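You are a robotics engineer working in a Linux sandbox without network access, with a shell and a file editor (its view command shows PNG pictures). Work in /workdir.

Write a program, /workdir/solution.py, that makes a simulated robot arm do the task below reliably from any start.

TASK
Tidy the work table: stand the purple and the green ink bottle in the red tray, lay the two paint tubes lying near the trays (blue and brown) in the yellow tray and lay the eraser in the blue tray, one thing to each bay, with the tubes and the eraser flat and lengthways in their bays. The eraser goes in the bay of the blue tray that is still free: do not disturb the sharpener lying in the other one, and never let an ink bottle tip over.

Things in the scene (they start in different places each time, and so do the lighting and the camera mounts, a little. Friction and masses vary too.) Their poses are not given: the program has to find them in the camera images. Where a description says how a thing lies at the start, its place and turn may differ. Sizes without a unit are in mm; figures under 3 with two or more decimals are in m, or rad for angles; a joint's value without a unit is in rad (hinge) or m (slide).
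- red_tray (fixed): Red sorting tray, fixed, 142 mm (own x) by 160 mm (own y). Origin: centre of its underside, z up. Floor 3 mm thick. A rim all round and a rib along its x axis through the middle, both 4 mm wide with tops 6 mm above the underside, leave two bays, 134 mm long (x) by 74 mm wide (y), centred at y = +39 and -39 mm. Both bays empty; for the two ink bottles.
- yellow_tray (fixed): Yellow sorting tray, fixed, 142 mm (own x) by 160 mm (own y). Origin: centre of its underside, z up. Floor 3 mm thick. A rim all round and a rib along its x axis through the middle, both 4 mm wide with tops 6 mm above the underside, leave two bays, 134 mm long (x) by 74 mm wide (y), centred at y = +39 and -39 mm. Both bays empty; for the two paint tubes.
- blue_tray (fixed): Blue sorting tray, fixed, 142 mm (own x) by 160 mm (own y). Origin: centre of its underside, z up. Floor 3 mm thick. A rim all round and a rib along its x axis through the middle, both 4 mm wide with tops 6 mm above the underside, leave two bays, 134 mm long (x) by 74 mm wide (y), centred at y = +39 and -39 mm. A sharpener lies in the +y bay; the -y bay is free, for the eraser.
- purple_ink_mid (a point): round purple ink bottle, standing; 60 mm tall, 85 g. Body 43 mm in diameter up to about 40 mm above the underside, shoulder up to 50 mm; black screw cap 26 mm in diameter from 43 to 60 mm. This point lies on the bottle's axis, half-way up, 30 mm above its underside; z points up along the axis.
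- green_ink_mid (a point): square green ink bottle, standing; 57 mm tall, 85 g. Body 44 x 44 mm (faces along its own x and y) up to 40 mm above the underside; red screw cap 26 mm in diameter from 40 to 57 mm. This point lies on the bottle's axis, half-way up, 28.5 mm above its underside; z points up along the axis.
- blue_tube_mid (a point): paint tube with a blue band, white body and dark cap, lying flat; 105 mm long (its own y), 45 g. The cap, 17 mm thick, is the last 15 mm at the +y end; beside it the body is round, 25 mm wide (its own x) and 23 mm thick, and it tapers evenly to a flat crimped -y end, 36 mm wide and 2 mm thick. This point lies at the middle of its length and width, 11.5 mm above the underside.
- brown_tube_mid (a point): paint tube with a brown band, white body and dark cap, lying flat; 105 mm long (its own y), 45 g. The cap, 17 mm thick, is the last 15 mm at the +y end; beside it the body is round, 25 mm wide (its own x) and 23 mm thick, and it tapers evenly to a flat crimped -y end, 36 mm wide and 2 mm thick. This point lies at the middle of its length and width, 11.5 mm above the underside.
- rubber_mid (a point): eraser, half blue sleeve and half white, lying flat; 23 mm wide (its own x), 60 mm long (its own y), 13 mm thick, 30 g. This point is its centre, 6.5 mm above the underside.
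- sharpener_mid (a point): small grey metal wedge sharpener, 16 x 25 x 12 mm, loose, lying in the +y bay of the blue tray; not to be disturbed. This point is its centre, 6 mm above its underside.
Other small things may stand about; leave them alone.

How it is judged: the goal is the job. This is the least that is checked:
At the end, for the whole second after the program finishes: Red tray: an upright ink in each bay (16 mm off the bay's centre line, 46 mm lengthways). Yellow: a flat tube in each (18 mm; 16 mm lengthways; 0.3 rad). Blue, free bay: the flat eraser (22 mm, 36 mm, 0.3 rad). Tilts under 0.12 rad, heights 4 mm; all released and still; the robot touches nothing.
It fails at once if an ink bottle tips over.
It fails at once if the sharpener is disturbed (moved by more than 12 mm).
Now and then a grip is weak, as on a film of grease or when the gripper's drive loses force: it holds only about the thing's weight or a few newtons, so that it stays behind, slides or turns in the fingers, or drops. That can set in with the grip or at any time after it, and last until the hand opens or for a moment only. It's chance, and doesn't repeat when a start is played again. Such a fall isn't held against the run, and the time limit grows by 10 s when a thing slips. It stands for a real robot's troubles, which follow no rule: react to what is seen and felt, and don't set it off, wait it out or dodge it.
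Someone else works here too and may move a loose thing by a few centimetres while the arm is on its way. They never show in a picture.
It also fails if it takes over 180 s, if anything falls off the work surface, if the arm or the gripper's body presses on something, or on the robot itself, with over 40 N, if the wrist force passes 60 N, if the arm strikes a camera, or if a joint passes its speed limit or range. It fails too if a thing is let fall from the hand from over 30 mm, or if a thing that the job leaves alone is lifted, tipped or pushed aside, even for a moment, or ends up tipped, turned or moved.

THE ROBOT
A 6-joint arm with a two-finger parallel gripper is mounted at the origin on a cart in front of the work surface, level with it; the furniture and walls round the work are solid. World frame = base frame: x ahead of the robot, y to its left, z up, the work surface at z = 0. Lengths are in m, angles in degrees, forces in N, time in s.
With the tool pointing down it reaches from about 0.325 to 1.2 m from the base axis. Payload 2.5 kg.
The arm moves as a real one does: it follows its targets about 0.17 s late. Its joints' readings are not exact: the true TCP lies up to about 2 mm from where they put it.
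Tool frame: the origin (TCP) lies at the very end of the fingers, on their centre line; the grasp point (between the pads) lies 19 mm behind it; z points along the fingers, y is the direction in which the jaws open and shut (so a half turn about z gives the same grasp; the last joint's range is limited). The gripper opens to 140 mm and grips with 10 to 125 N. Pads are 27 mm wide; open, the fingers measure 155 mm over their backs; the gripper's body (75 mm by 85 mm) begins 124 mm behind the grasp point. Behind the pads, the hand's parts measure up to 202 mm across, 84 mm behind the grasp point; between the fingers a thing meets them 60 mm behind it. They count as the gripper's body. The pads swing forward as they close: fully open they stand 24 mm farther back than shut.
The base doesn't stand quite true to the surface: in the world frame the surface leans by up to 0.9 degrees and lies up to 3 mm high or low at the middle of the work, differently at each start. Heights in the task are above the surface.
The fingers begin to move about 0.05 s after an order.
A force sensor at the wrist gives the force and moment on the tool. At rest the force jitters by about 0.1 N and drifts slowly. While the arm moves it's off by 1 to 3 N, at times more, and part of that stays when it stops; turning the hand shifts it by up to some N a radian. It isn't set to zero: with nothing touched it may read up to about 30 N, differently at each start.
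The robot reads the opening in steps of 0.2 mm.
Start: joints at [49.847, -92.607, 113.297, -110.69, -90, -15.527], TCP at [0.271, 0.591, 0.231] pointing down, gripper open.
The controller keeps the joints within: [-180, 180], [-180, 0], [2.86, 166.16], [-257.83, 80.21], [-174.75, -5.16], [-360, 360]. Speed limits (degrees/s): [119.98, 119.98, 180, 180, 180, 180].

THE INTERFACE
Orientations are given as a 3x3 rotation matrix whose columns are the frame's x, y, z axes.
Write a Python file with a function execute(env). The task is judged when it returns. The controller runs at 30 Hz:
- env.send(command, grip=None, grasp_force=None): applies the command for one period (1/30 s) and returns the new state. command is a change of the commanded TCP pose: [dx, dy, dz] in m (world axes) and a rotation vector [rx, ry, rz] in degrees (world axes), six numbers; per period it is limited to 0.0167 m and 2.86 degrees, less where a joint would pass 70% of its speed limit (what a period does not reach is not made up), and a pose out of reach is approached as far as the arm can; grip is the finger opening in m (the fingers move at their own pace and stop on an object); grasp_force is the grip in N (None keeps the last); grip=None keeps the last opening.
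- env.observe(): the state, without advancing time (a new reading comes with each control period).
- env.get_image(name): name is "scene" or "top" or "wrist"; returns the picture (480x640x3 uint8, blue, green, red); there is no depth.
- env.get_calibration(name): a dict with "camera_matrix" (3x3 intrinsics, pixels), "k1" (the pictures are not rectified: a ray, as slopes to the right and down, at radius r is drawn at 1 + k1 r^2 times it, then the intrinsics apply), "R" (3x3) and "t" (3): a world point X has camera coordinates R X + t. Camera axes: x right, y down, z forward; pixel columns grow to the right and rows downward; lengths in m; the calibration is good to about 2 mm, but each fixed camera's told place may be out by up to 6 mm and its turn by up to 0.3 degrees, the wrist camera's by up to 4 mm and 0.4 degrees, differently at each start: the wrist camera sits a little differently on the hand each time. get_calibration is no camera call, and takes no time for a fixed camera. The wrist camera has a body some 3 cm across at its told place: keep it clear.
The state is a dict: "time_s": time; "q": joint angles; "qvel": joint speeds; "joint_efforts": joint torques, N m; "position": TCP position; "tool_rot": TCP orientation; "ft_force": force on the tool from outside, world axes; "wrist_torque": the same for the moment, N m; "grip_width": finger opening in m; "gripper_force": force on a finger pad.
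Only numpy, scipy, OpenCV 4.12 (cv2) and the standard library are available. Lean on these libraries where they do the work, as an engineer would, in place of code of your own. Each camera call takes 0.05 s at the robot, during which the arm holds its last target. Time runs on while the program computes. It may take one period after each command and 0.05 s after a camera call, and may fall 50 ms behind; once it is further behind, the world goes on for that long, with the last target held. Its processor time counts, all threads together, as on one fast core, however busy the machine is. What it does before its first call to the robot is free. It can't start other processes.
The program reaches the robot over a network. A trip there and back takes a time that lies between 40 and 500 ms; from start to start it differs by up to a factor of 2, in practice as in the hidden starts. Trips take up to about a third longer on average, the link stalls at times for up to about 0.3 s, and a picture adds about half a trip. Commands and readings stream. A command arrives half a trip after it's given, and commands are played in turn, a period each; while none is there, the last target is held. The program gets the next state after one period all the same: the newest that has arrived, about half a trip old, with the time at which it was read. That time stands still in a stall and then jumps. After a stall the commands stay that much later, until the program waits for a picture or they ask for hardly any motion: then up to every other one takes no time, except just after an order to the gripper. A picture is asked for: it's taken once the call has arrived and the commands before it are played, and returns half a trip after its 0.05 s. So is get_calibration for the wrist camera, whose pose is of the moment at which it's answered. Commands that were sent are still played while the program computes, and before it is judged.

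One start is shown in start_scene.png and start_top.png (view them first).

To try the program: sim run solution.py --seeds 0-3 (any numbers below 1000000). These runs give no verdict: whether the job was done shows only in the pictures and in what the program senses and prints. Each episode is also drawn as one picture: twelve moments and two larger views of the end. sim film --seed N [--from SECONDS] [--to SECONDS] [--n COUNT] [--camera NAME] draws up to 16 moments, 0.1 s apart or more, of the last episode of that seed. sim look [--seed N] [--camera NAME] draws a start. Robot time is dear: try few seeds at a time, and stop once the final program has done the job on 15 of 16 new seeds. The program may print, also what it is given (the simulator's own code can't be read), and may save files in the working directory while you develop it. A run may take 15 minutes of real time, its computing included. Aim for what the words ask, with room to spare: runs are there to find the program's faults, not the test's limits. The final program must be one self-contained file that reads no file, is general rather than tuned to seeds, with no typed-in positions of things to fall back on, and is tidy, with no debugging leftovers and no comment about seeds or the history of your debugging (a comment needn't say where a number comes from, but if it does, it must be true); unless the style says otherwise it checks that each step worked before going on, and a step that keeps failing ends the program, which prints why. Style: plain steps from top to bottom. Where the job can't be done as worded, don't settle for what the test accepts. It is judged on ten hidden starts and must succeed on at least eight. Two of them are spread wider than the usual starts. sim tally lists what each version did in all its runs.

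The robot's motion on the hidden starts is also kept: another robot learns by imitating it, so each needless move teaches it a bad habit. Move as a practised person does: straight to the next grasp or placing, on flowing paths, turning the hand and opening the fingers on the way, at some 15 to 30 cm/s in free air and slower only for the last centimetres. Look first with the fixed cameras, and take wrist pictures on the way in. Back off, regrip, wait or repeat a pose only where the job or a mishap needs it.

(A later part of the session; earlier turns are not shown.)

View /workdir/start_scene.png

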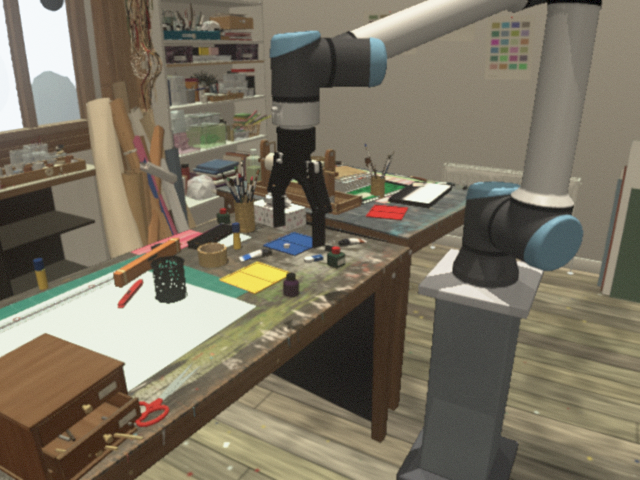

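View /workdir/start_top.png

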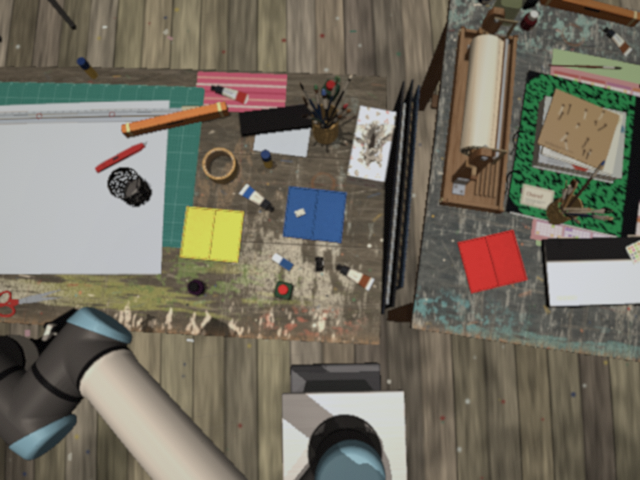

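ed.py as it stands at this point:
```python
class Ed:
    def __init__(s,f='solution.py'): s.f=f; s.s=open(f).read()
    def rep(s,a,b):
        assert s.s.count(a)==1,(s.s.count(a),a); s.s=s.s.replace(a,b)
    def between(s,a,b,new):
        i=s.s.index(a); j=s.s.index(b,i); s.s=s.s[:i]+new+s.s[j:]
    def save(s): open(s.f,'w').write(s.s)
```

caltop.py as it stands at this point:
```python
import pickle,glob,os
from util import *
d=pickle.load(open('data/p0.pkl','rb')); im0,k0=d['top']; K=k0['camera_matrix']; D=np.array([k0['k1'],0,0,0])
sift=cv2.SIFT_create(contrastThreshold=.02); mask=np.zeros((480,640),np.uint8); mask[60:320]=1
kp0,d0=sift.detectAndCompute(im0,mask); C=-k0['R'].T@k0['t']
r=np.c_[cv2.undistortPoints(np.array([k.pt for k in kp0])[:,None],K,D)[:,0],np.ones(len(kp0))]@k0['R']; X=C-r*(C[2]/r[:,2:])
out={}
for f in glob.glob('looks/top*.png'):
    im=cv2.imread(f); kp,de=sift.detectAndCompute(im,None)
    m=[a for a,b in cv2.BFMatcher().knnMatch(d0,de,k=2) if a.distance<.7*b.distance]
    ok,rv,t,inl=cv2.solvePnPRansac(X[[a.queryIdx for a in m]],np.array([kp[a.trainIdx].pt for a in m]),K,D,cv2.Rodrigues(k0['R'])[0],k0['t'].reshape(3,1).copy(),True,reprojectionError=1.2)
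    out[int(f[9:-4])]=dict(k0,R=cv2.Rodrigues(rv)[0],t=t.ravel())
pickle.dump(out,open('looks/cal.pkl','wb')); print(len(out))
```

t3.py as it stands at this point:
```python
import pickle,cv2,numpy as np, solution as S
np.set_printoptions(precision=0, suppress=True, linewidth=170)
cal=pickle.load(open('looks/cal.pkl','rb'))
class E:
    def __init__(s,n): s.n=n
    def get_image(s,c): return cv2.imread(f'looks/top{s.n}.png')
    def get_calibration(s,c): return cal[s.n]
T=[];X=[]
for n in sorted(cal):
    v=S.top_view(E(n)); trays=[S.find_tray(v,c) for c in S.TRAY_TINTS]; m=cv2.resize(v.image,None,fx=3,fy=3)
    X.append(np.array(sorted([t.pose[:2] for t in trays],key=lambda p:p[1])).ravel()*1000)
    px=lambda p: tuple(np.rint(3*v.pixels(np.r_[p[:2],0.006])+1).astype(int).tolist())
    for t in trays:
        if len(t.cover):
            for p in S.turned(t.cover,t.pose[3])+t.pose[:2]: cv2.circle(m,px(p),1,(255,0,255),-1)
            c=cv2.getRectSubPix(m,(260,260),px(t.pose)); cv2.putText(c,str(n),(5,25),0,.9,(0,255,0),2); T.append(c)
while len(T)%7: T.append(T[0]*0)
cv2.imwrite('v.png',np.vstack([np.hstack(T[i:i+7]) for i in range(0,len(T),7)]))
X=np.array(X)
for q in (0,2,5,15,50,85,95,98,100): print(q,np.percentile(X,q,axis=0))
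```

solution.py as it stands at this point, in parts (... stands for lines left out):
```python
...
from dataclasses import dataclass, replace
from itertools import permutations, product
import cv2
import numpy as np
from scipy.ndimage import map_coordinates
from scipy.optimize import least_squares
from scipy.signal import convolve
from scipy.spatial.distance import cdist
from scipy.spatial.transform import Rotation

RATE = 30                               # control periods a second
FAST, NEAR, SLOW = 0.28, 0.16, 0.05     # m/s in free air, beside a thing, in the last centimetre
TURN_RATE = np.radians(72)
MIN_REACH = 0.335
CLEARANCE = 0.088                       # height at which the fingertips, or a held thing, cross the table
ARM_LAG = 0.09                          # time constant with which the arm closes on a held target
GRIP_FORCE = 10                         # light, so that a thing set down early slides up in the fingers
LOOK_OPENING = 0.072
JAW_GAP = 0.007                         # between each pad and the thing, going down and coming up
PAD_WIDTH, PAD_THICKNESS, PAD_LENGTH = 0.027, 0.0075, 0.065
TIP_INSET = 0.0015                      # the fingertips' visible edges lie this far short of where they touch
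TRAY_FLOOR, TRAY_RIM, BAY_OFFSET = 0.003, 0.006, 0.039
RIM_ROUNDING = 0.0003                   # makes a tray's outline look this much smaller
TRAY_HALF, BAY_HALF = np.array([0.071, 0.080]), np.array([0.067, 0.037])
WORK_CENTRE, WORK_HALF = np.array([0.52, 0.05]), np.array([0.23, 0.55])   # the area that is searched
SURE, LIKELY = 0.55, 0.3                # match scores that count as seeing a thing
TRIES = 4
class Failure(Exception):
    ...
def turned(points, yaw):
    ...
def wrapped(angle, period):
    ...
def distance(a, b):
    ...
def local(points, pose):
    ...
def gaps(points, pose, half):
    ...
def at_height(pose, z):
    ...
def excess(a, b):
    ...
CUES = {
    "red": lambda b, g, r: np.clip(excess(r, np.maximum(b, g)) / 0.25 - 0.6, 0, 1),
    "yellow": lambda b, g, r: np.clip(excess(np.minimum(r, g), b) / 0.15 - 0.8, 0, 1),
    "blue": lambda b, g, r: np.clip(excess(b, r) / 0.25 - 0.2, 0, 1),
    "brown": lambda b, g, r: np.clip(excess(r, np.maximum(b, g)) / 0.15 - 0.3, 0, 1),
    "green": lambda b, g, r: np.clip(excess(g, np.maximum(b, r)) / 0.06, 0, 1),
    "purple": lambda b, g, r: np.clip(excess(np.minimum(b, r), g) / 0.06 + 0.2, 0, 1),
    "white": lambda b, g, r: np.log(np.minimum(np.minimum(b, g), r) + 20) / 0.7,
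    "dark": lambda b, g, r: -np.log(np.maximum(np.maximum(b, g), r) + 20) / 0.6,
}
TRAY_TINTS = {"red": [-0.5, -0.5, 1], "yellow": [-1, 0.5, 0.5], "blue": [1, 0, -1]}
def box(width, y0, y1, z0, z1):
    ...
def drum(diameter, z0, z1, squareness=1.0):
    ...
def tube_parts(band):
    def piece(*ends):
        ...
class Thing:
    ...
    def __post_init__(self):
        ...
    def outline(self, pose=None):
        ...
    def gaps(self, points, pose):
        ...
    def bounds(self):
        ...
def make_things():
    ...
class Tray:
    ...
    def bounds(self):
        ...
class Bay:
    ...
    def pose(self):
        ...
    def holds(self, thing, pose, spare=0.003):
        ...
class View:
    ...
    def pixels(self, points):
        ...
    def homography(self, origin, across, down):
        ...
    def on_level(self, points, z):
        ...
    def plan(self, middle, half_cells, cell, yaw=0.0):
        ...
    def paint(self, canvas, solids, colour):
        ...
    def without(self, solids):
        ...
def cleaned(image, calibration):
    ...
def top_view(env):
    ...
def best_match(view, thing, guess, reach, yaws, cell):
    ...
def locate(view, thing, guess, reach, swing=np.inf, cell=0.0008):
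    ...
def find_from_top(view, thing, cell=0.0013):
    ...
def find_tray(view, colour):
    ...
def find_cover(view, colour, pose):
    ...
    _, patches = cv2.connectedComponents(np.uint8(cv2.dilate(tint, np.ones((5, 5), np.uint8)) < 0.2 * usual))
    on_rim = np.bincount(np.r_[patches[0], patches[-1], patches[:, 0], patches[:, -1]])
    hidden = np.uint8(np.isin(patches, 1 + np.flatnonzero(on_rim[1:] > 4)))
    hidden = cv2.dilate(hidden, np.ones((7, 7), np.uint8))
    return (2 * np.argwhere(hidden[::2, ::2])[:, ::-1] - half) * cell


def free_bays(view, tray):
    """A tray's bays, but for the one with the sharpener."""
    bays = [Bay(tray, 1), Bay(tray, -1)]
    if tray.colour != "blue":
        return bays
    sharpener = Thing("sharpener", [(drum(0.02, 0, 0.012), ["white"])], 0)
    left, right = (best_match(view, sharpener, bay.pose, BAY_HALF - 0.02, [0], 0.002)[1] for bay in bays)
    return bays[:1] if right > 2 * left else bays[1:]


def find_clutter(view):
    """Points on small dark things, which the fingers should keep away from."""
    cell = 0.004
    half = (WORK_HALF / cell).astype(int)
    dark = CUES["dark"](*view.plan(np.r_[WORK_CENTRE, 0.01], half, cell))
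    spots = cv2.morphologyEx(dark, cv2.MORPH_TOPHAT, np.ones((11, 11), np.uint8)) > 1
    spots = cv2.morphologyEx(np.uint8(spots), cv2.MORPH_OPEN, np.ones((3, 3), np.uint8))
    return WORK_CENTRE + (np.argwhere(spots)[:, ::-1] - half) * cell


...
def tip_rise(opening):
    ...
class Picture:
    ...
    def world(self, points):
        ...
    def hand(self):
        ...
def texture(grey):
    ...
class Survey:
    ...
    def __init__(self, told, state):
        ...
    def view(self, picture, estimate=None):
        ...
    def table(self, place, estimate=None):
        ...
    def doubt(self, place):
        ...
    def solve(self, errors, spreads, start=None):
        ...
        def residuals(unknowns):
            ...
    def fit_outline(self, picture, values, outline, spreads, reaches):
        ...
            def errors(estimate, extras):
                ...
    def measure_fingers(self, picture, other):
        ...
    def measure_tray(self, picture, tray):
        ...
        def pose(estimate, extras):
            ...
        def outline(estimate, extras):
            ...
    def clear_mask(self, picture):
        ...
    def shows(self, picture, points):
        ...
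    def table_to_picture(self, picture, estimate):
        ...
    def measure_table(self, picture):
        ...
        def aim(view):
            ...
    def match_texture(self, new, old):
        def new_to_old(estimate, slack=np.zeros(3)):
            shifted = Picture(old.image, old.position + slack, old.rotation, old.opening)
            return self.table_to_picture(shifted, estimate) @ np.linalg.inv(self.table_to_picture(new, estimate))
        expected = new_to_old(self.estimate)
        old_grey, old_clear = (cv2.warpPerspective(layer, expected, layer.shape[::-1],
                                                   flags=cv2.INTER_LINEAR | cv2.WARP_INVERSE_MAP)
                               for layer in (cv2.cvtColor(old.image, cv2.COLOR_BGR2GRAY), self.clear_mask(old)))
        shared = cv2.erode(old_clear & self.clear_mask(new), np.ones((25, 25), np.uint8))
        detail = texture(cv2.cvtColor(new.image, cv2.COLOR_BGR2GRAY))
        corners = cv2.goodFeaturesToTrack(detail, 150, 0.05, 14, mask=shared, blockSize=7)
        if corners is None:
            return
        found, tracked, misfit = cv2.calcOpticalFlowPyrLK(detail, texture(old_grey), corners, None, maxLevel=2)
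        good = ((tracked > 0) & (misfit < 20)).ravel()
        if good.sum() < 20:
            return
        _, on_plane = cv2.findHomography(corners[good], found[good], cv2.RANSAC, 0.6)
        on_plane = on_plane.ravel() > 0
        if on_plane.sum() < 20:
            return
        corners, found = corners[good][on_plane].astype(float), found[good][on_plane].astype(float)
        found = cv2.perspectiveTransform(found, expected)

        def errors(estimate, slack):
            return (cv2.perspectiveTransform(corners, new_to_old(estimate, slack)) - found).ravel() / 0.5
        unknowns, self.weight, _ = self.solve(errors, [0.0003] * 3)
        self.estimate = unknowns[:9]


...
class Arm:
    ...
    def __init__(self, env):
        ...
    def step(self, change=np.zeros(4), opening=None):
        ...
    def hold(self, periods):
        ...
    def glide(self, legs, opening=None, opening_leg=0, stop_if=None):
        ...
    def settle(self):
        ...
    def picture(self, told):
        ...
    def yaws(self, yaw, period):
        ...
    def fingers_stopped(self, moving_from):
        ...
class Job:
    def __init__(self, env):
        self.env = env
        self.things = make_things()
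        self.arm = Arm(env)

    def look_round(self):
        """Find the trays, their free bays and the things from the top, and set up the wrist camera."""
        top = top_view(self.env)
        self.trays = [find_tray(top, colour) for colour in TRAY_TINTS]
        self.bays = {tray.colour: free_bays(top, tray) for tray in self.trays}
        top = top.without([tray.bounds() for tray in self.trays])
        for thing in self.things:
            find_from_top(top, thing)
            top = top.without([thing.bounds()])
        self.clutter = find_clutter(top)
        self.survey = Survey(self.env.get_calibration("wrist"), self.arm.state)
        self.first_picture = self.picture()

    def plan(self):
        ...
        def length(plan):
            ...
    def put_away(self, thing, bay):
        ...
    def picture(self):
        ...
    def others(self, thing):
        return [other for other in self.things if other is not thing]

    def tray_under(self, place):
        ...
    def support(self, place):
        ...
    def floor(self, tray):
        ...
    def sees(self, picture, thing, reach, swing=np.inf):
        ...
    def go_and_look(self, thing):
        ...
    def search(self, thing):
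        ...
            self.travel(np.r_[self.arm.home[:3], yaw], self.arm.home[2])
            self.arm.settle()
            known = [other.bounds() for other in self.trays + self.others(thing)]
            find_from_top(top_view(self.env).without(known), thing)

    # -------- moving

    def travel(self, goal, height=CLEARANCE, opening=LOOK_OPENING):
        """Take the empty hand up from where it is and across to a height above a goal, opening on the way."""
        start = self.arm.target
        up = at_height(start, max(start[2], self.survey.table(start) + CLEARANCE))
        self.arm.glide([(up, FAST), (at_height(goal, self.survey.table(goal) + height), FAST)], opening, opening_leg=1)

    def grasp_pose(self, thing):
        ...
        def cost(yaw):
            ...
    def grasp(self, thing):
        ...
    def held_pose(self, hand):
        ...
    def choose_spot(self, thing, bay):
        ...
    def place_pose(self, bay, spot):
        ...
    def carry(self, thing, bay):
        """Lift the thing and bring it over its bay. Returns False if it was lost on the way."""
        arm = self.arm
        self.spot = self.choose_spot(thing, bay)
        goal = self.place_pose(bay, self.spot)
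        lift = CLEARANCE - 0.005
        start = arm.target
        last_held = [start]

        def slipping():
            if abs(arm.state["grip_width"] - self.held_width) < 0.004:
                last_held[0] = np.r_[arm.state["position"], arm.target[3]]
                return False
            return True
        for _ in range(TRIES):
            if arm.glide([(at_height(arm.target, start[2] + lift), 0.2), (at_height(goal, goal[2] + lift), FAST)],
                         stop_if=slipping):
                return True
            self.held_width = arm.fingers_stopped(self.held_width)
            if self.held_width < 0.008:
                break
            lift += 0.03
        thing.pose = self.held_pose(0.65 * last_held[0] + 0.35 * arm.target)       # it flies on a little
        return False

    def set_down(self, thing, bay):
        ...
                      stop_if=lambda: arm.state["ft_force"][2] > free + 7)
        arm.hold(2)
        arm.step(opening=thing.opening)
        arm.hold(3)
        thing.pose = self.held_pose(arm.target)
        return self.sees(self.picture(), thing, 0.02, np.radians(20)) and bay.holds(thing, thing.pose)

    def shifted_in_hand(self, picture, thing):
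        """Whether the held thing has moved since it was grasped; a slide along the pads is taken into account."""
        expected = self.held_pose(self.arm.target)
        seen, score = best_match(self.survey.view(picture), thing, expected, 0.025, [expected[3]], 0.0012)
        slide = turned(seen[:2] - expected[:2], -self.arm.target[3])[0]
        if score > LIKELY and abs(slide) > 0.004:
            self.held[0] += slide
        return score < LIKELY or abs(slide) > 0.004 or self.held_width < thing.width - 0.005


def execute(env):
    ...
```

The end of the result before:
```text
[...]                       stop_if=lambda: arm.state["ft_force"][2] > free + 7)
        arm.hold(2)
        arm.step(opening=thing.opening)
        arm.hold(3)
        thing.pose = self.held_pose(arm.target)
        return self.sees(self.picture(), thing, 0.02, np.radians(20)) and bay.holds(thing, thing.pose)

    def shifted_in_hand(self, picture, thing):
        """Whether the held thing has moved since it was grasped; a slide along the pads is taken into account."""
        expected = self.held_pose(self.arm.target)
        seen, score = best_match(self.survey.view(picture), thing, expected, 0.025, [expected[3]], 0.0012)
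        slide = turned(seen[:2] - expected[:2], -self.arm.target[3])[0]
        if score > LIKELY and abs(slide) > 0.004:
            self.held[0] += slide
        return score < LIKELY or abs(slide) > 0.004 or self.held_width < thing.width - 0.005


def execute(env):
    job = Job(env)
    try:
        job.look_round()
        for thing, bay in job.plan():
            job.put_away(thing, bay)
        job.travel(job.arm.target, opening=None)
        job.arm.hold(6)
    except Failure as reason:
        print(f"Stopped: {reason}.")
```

```bash
cd /workdir; python3 - <<'E'
from ed import Ed
e=Ed()
e.between("def free_bays","def find_clutter",'''def find_sharpener(view, tray):
    """It should lie in the +y bay, so the other counts only on much better evidence."""
    sharpener = Thing("sharpener", [(drum(0.022, 0, 0.012), ["white"])], 0)
    (left, left_score), (right, right_score) = (
        best_match(view, sharpener, Bay(tray, side).pose, BAY_HALF - 0.02, [0], 0.002) for side in (1, -1))
    sharpener.pose = right if right_score > 2 * left_score else left
    return sharpener


''')
e.rep("""        self.bays = {tray.colour: free_bays(top, tray) for tray in self.trays}
""","""        self.bays = {tray.colour: [Bay(tray, 1), Bay(tray, -1)] for tray in self.trays}
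        self.sharpener = find_sharpener(top, self.bays["blue"][0].tray)
        self.bays["blue"] = [max(self.bays["blue"], key=lambda bay: distance(bay.pose, self.sharpener.pose))]
""")
e.rep("for other in self.things if other is not thing]","for other in self.things + [self.sharpener] if other is not thing]")
e.rep("""        self.arm = Arm(env)
""","""        self.arm = Arm(env)
        self.held = None             # pose of the held thing relative to the hand
        self.held_width = None       # opening of the fingers on it
        self.spot = None             # where in its bay it is to go
""")
e.rep("""        _, on_plane = cv2.findHomography(corners[good], found[good], cv2.RANSAC, 0.6)
        on_plane = on_plane.ravel() > 0
        if on_plane.sum() < 20:
            return
""","""        plane, on_plane = cv2.findHomography(corners[good], found[good], cv2.RANSAC, 0.6)
        if plane is None or on_plane.sum() < 20:
            return
        on_plane = on_plane.ravel() > 0
""")
e.between("        lift = CLEARANCE - 0.005\n","    def shifted_in_hand",'''        start = last_held = arm.target
        lift = CLEARANCE - 0.005

        def slipping():
            nonlocal last_held
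            if abs(arm.state["grip_width"] - self.held_width) > 0.004:
                return True
            last_held = np.r_[arm.state["position"], arm.target[3]]
            return False
        while not arm.glide([(at_height(arm.target, start[2] + lift), LIFT), (at_height(goal, goal[2] + lift), FAST)],
                            stop_if=slipping):
            self.held_width = arm.fingers_stopped(self.held_width)
            if self.held_width < 0.008:
                thing.pose = self.held_pose(0.65 * last_held + 0.35 * arm.target)     # it flies on a little
                return False
            lift = CLEARANCE + 0.025                                                  # still held, but it hangs lower
        return True

    def look_at_tray(self, tray):
        """Measure a tray from over it, from higher up if need be. Returns the picture."""
        for _ in range(TRIES):
            picture = self.picture()
            self.survey.measure_table(picture)
            if self.survey.measure_tray(picture, tray):
                return picture
            self.arm.glide([(self.arm.target + [0, 0, 0.03, 0], NEAR)])
        raise Failure(f"the wrist camera does not show the {tray.colour} tray's outline")

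    def set_down(self, thing, bay):
        """Measure the tray, lower the thing into its bay and let go. Returns whether it lies well there."""
        arm = self.arm
        shifted = self.shifted_in_hand(self.look_at_tray(bay.tray), thing)
        pose = self.place_pose(bay, self.spot)
        if not shifted:
            above = at_height(pose, pose[2] + 0.03)
            arm.glide([(above, NEAR), (at_height(pose, pose[2] + 0.008), NEAR), (pose, SLOW)])
        else:
            print(f"The {thing.name} has shifted in the fingers; setting it down by touch.")
            if thing.standing and self.held_width < thing.width - 0.008:              # it hangs by its cap
                pose[2] += thing.height - 0.008 - thing.grip_z
            free = arm.state["ft_force"][2]
            arm.glide([(at_height(pose, arm.target[2] - 0.005), SLOW), (pose, TOUCH)],
                      stop_if=lambda: arm.state["ft_force"][2] > free + 7)
        arm.hold(2)
        arm.step(opening=thing.opening)
        arm.hold(3)
        thing.pose = self.held_pose(arm.target)
        return self.sees(self.picture(), thing, 0.02, np.radians(20)) and bay.holds(thing, thing.pose)

''')
e.rep("TURN_RATE = np","LIFT, TOUCH = 0.2, 0.025                # m/s lifting a thing, and setting it down by touch\nTURN_RATE = np")
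e.rep("def travel(self, goal, height=CLEARANCE, opening=LOOK_OPENING):","def travel(self, goal, height=CLEARANCE, opening=LOOK_OPENING):")
e.save()
E
awk 'length>120{print FILENAME": "FNR}' solution.py; sed -n 322,590p solution.py
python3 - <<'E'
import pickle,cv2,numpy as np, solution as S
cal=pickle.load(open('looks/cal.pkl','rb'))
class E:
    def __init__(s,n): s.n=n
    def get_image(s,c): return cv2.imread(f'looks/top{s.n}.png')
    def get_calibration(s,c): return cal[s.n]
pot=[];glue=[];side=[]
for n in sorted(cal):
    v=S.top_view(E(n)); trays=[S.find_tray(v,c) for c in S.TRAY_TINTS]; bays=[S.Bay(t,s).pose for t in trays for s in(1,-1)]
    side.append(S.local(S.find_sharpener(v,trays[2]).pose,trays[2].pose)[1])
    g=v.plan(np.array([.68,.62,.05]),np.array([35,35]),.003)[1]; m=np.argwhere(g<90)
    if len(m)>300:
        c=np.array([.68,.62])+(m.mean(0)[::-1]-35)*.003; pot.append((round(min(S.distance(c,b) for b in bays),3),n,c.round(3).tolist()))
    glue.append((round(min(S.distance(np.array([.76,.2]),b) for b in bays),3),n))
print(len(pot),sorted(pot)[:5]); print(sorted(glue)[:5]); print('sharpener y min',min(side))
E
```

```text
    return sharpener


def find_clutter(view):
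    """Points on small dark things, which the fingers should keep away from."""
    cell = 0.004
    half = (WORK_HALF / cell).astype(int)
    dark = CUES["dark"](*view.plan(np.r_[WORK_CENTRE, 0.01], half, cell))
    spots = cv2.morphologyEx(dark, cv2.MORPH_TOPHAT, np.ones((11, 11), np.uint8)) > 1
    spots = cv2.morphologyEx(np.uint8(spots), cv2.MORPH_OPEN, np.ones((3, 3), np.uint8))
    return WORK_CENTRE + (np.argwhere(spots)[:, ::-1] - half) * cell


# ---------------------------------------------------------------- measuring with the wrist camera

def tip_rise(opening):
    """How far the fingertips stand behind the TCP: they swing on links 100 mm long."""
    return 0.09986 - np.sqrt(0.1 ** 2 - (opening / 2 - 0.00535) ** 2)


@dataclass
class Picture:
    """A wrist picture with the hand as it stood."""
    image: np.ndarray
    position: np.ndarray
    rotation: np.ndarray
    opening: float

    def world(self, points):
        return points @ self.rotation.T + self.position

    def hand(self):
        """Convex solids that cover the fingers."""
        y, z = self.opening / 2 - 0.001, 0.001 - tip_rise(self.opening)
        pad = box(PAD_WIDTH + 0.002, y, y + PAD_THICKNESS + 0.002, z - PAD_LENGTH, z)
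        links = np.vstack([box(0.036, y + 0.002, y + 0.032, z - PAD_LENGTH - 0.015, z - PAD_LENGTH - 0.002),
                           box(0.038, 0.008, 0.060, -0.155, -0.150)])
        return [self.world(solid * [1, side, 1]) for solid in (pad, links) for side in (1, -1)]


def texture(grey):
    """Fine detail with its contrast evened out, so that shadow and exposure hardly change it."""
    grey = np.log(grey.astype(np.float32) + 10)
    detail = cv2.GaussianBlur(grey, (0, 0), 1.2) - cv2.blur(grey, (13, 13))
    return np.clip(128 + 50 * detail / (cv2.blur(np.abs(detail), (21, 21)) + 0.01), 0, 255).astype(np.uint8)


class Survey:
    """How the wrist camera really sits on the hand and how the table really lies.

    The estimate holds the camera's shift (3), its turn (3), and the table's height and two slopes.
    Every measurement refines it by least squares.
    """

    def __init__(self, told, state):
        self.told = told
        self.mount_axes = state["tool_rot"].T @ told["R"].T
        self.mount_place = state["tool_rot"].T @ (-told["R"].T @ told["t"] - state["position"])
        self.estimate = np.zeros(9)
        self.weight = np.diag(1 / np.r_[[0.0025] * 3, [0.004] * 3, 0.0025, 0.009, 0.009])
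        self.pictures = []

    def view(self, picture, estimate=None):
        estimate = self.estimate if estimate is None else estimate
        axes = picture.rotation @ Rotation.from_rotvec(estimate[3:6]).as_matrix() @ self.mount_axes
        return View(picture.image, self.told["camera_matrix"], axes, picture.world(self.mount_place + estimate[:3]))

    def table(self, place, estimate=None):
        estimate = self.estimate if estimate is None else estimate
        return estimate[6] + estimate[7:] @ (place[:2] - WORK_CENTRE)

    def doubt(self, place):
        """Standard deviation of the table's height at a place."""
        return np.linalg.norm(np.linalg.solve(self.weight.T, np.r_[np.zeros(6), 1, place[:2] - WORK_CENTRE]))

    def solve(self, errors, spreads, start=None):
        """Fit errors(estimate, extras), in standard deviations; `spreads` are those of the extra unknowns.

        Returns all the unknowns, the estimate's new weight and the errors that remain.
        """
        def residuals(unknowns):
            raw = errors(unknowns[:9], unknowns[9:])
            return np.r_[self.weight @ (unknowns[:9] - self.estimate), unknowns[9:] / spreads,
                         raw / np.sqrt(1 + (raw / 4) ** 2)]
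        start = np.r_[self.estimate, np.zeros(len(spreads))] if start is None else start
        fit = least_squares(residuals, start, x_scale=0.01, ftol=1e-3, max_nfev=8)
        covariance = np.linalg.inv(fit.jac.T @ fit.jac)[:9, :9]
        return fit.x, np.linalg.cholesky(np.linalg.inv(covariance)).T, errors(fit.x[:9], fit.x[9:])

    def fit_outline(self, picture, values, outline, spreads, reaches):
        """Fit outline(estimate, extras) -> (points, outward directions) to where `values` fall most steeply.

        Returns the extra unknowns, or None if too little of the outline is there.
        """
        values = cv2.GaussianBlur(values, (0, 0), 0.7)
        unknowns = np.r_[self.estimate, np.zeros(len(spreads))]
        for reach in reaches:
            view = self.view(picture, unknowns[:9])
            points, outward = outline(unknowns[:9], unknowns[9:])
            pixels = view.pixels(points)
            normals = view.pixels(points + 0.001 * outward) - pixels
            normals /= np.linalg.norm(normals, axis=1, keepdims=True)
            scans = pixels[:, None] + np.arange(-reach, reach + 0.1, 0.25)[:, None] * normals[:, None]
            profiles = map_coordinates(values, [scans[..., 1], scans[..., 0]], order=1, mode="nearest")
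            falls = profiles[:, :-4] - profiles[:, 4:]
            edges = scans[np.arange(len(scans)), falls.argmax(1) + 2]
            strong = falls.max(1) > 0.2 * np.percentile(falls.max(1), 75)

            def errors(estimate, extras):
                offsets = self.view(picture, estimate).pixels(outline(estimate, extras)[0]) - edges
                return (offsets * normals).sum(1)[strong] / (reach / 6)
            unknowns, weight, remaining = self.solve(errors, spreads, unknowns)
        if (np.abs(remaining) < 2).sum() < 0.35 * len(points):
            return None
        self.estimate, self.weight = unknowns[:9], weight
        return unknowns[9:]

    def measure_fingers(self, picture, other):
        """Place the camera on the hand by where the fingertips show in two pictures at the same opening.

        Only the black fingers are dark in both, so the brighter value of each pixel outlines them.
        """
        y, z = picture.opening / 2, -tip_rise(picture.opening) - TIP_INSET
        marks = [((x, side * y, z), (0, -side, 0)) for side in (1, -1) for x in np.linspace(-0.011, 0.011, 12)]
        marks += [((PAD_WIDTH / 2, side * (y + depth), z), (1, 0, 0))
                  for side in (1, -1) for depth in np.linspace(0.0015, 0.006, 6)]
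        points, outward = np.array(marks).transpose(1, 0, 2)
        outline = picture.world(points), outward @ picture.rotation.T
        brightness = np.maximum(picture.image, other.image).max(2).astype(np.float32)
        for darkness, reaches in ((-np.log(brightness + 10), (16, 8)), (-brightness, (3,))):
            if self.fit_outline(picture, darkness, lambda *_: outline, [], reaches) is None:
                raise Failure("the wrist camera does not show the fingertips")

    def measure_tray(self, picture, tray):
        """Fit the tray's outline, whose known size gives its height as well. Returns whether it was seen."""
        normals = np.repeat([[1, 0], [-1, 0], [0, 1], [0, -1]], 24, axis=0)
        along = np.tile(np.linspace(-0.92, 0.92, 24), 4)[:, None] * normals[:, ::-1]
        border = (normals + along) * (TRAY_HALF - RIM_ROUNDING)
        side_shows = ((local(self.view(picture).centre, tray.pose) - border) * normals).sum(1) > 0
        border, normals = np.c_[border, np.where(side_shows, 0, TRAY_RIM)], np.c_[normals, np.zeros(len(border))]
        shows = self.shows(picture, turned(border, tray.pose[3]) + tray.pose[:3])
        border, normals = border[shows], normals[shows]

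        def pose(estimate, extras):
            return at_height(tray.pose, self.table(tray.pose, estimate)) + extras

        def outline(estimate, extras):
            now = pose(estimate, extras)
            return turned(border, now[3]) + now[:3], turned(normals, now[3])
        tint = picture.image.astype(np.float32) @ np.float32(TRAY_TINTS[tray.colour])
        extras = self.fit_outline(picture, tint, outline, [0.01, 0.01, 0.0008, 0.05], (30, 10, 3))
        if extras is not None:
            tray.pose, tray.above_table = pose(self.estimate, extras), extras[2]
        return extras is not None

    def clear_mask(self, picture):
        return self.view(picture).paint(np.ones(picture.image.shape[:2], np.uint8), picture.hand(), 0)

    def shows(self, picture, points):
        """Which points are in the picture and not behind the fingers."""
        columns, rows = self.view(picture).pixels(points).T
        return map_coordinates(self.clear_mask(picture), [rows, columns], order=0) > 0

    def table_to_picture(self, picture, estimate):
        origin = np.r_[0, 0, self.table(np.zeros(2), estimate)]
        return self.view(picture, estimate).homography(origin, [1, 0, estimate[7]], [0, 1, estimate[8]])

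    def measure_table(self, picture):
        """Pair the picture with earlier ones of the same area; the table's texture gives its height."""
        def aim(view):
            return view.on_level(view.centre + view.axes.T[2:], 0)[0]
        view = self.view(picture)
        near = [old for old in self.pictures if distance(aim(self.view(old)), aim(view)) < 0.22]
        near.sort(key=lambda old: -min(np.linalg.norm(self.view(old).centre - view.centre), 0.15))
        for old in near[:2]:
            self.match_texture(picture, old)
        self.pictures.insert(0, picture)

    def match_texture(self, new, old):
        def new_to_old(estimate, slack=np.zeros(3)):
            shifted = Picture(old.image, old.position + slack, old.rotation, old.opening)
            return self.table_to_picture(shifted, estimate) @ np.linalg.inv(self.table_to_picture(new, estimate))
        expected = new_to_old(self.estimate)
        old_grey, old_clear = (cv2.warpPerspective(layer, expected, layer.shape[::-1],
                                                   flags=cv2.INTER_LINEAR | cv2.WARP_INVERSE_MAP)
                               for layer in (cv2.cvtColor(old.image, cv2.COLOR_BGR2GRAY), self.clear_mask(old)))
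        shared = cv2.erode(old_clear & self.clear_mask(new), np.ones((25, 25), np.uint8))
        detail = texture(cv2.cvtColor(new.image, cv2.COLOR_BGR2GRAY))
        corners = cv2.goodFeaturesToTrack(detail, 150, 0.05, 14, mask=shared, blockSize=7)
        if corners is None:
            return
        found, tracked, misfit = cv2.calcOpticalFlowPyrLK(detail, texture(old_grey), corners, None, maxLevel=2)
        good = ((tracked > 0) & (misfit < 20)).ravel()
        if good.sum() < 20:
            return
        plane, on_plane = cv2.findHomography(corners[good], found[good], cv2.RANSAC, 0.6)
        if plane is None or on_plane.sum() < 20:
            return
        on_plane = on_plane.ravel() > 0
        corners, found = corners[good][on_plane].astype(float), found[good][on_plane].astype(float)
        found = cv2.perspectiveTransform(found, expected)

        def errors(estimate, slack):
            return (cv2.perspectiveTransform(corners, new_to_old(estimate, slack)) - found).ravel() / 0.5
        unknowns, self.weight, _ = self.solve(errors, [0.0003] * 3)
        self.estimate = unknowns[:9]


# ---------------------------------------------------------------- moving the arm

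class Arm:
    """The arm with its hand pointing down. Yaw is the heading of the tool's x axis."""

    def __init__(self, env):
        self.env = env
        self.state = env.observe()
        heading = self.state["tool_rot"][:, 0]
        self.target = np.r_[self.state["position"], np.arctan2(heading[1], heading[0])]
        self.home = self.target.copy()

    def step(self, change=np.zeros(4), opening=None):
        self.target = self.target + change
        self.state = self.env.send([*change[:3], 0, 0, np.degrees(change[3])], grip=opening,
                                   grasp_force=None if opening is None else GRIP_FORCE)

    def hold(self, periods):
        for _ in range(periods):
            self.step()

    def glide(self, legs, opening=None, opening_leg=0, stop_if=None):
        """Follow legs of (pose, speed) in one movement with rounded corners. Returns False if stopped early."""
        times, poses = [0.0], [self.target]
        for pose, speed in legs:
            change = pose - poses[-1]
            times.append(times[-1] + max(np.linalg.norm(change[:3]) / speed, abs(change[3]) / TURN_RATE, 1e-3))
            poses.append(pose)
        ticks = np.arange(np.ceil(times[-1] * RATE) + 1) / RATE
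        path = np.column_stack([np.interp(ticks, times, axis) for axis in np.transpose(poses)])
        path[1:, :2] *= np.maximum(MIN_REACH / np.linalg.norm(path[1:, :2], axis=1, keepdims=True), 1)
        blend = np.hanning(13 if max(speed for _, speed in legs) > NEAR else 9)[1:-1, None]
        opening_tick = int(times[opening_leg] * RATE) + len(blend) // 2 * (opening_leg > 0)
        for tick, change in enumerate(convolve(np.diff(path, axis=0), blend / blend.sum())):
            self.step(change, opening if tick == opening_tick else None)
            if stop_if and stop_if():
                for share in (0.8, 0.6, 0.4, 0.2):
                    self.step(share * change)
                return False
        return True

    def settle(self):
        """Wait until the arm has all but arrived. If it never does, go on from where it is."""
        aim = turned(np.diag([1, -1, -1]), self.target[3]).T
        for _ in range(2 * RATE):
            turn = Rotation.from_matrix(self.state["tool_rot"] @ aim.T).as_rotvec()[2]
            if np.linalg.norm(self.state["position"] - self.target[:3]) + 0.15 * abs(turn) < 0.003:
                return
            self.step()
        self.target = np.r_[self.state["position"], self.target[3] + turn]

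    def picture(self, told):
        """A wrist picture at the target."""
        self.settle()
        before = self.state
        image = self.env.get_image("wrist")
        after = self.state = self.env.observe()
        # The picture is taken two thirds of the way through the call, while the arm still closes in.
        elapsed = max(after["time_s"] - before["time_s"] - 0.05, 0)
        share = np.exp(-2 / 3 * elapsed / ARM_LAG) - np.exp(-(elapsed + 0.05) / ARM_LAG)
        turn = Rotation.from_matrix(before["tool_rot"] @ after["tool_rot"].T).as_rotvec()
61 [(np.float64(0.21), 64, [0.709, 0.578]), (np.float64(0.211), 85, [0.709, 0.58]), (np.float64(0.212), 63, [0.707, 0.577]), (np.float64(0.219), 17, [0.708, 0.577]), (np.float64(0.22), 48, [0.707, 0.576])]
[(np.float64(0.095), 38), (np.float64(0.101), 67), (np.float64(0.119), 87), (np.float64(0.121), 25), (np.float64(0.126), 20)]
sharpener y min 0.027391159699195793
```

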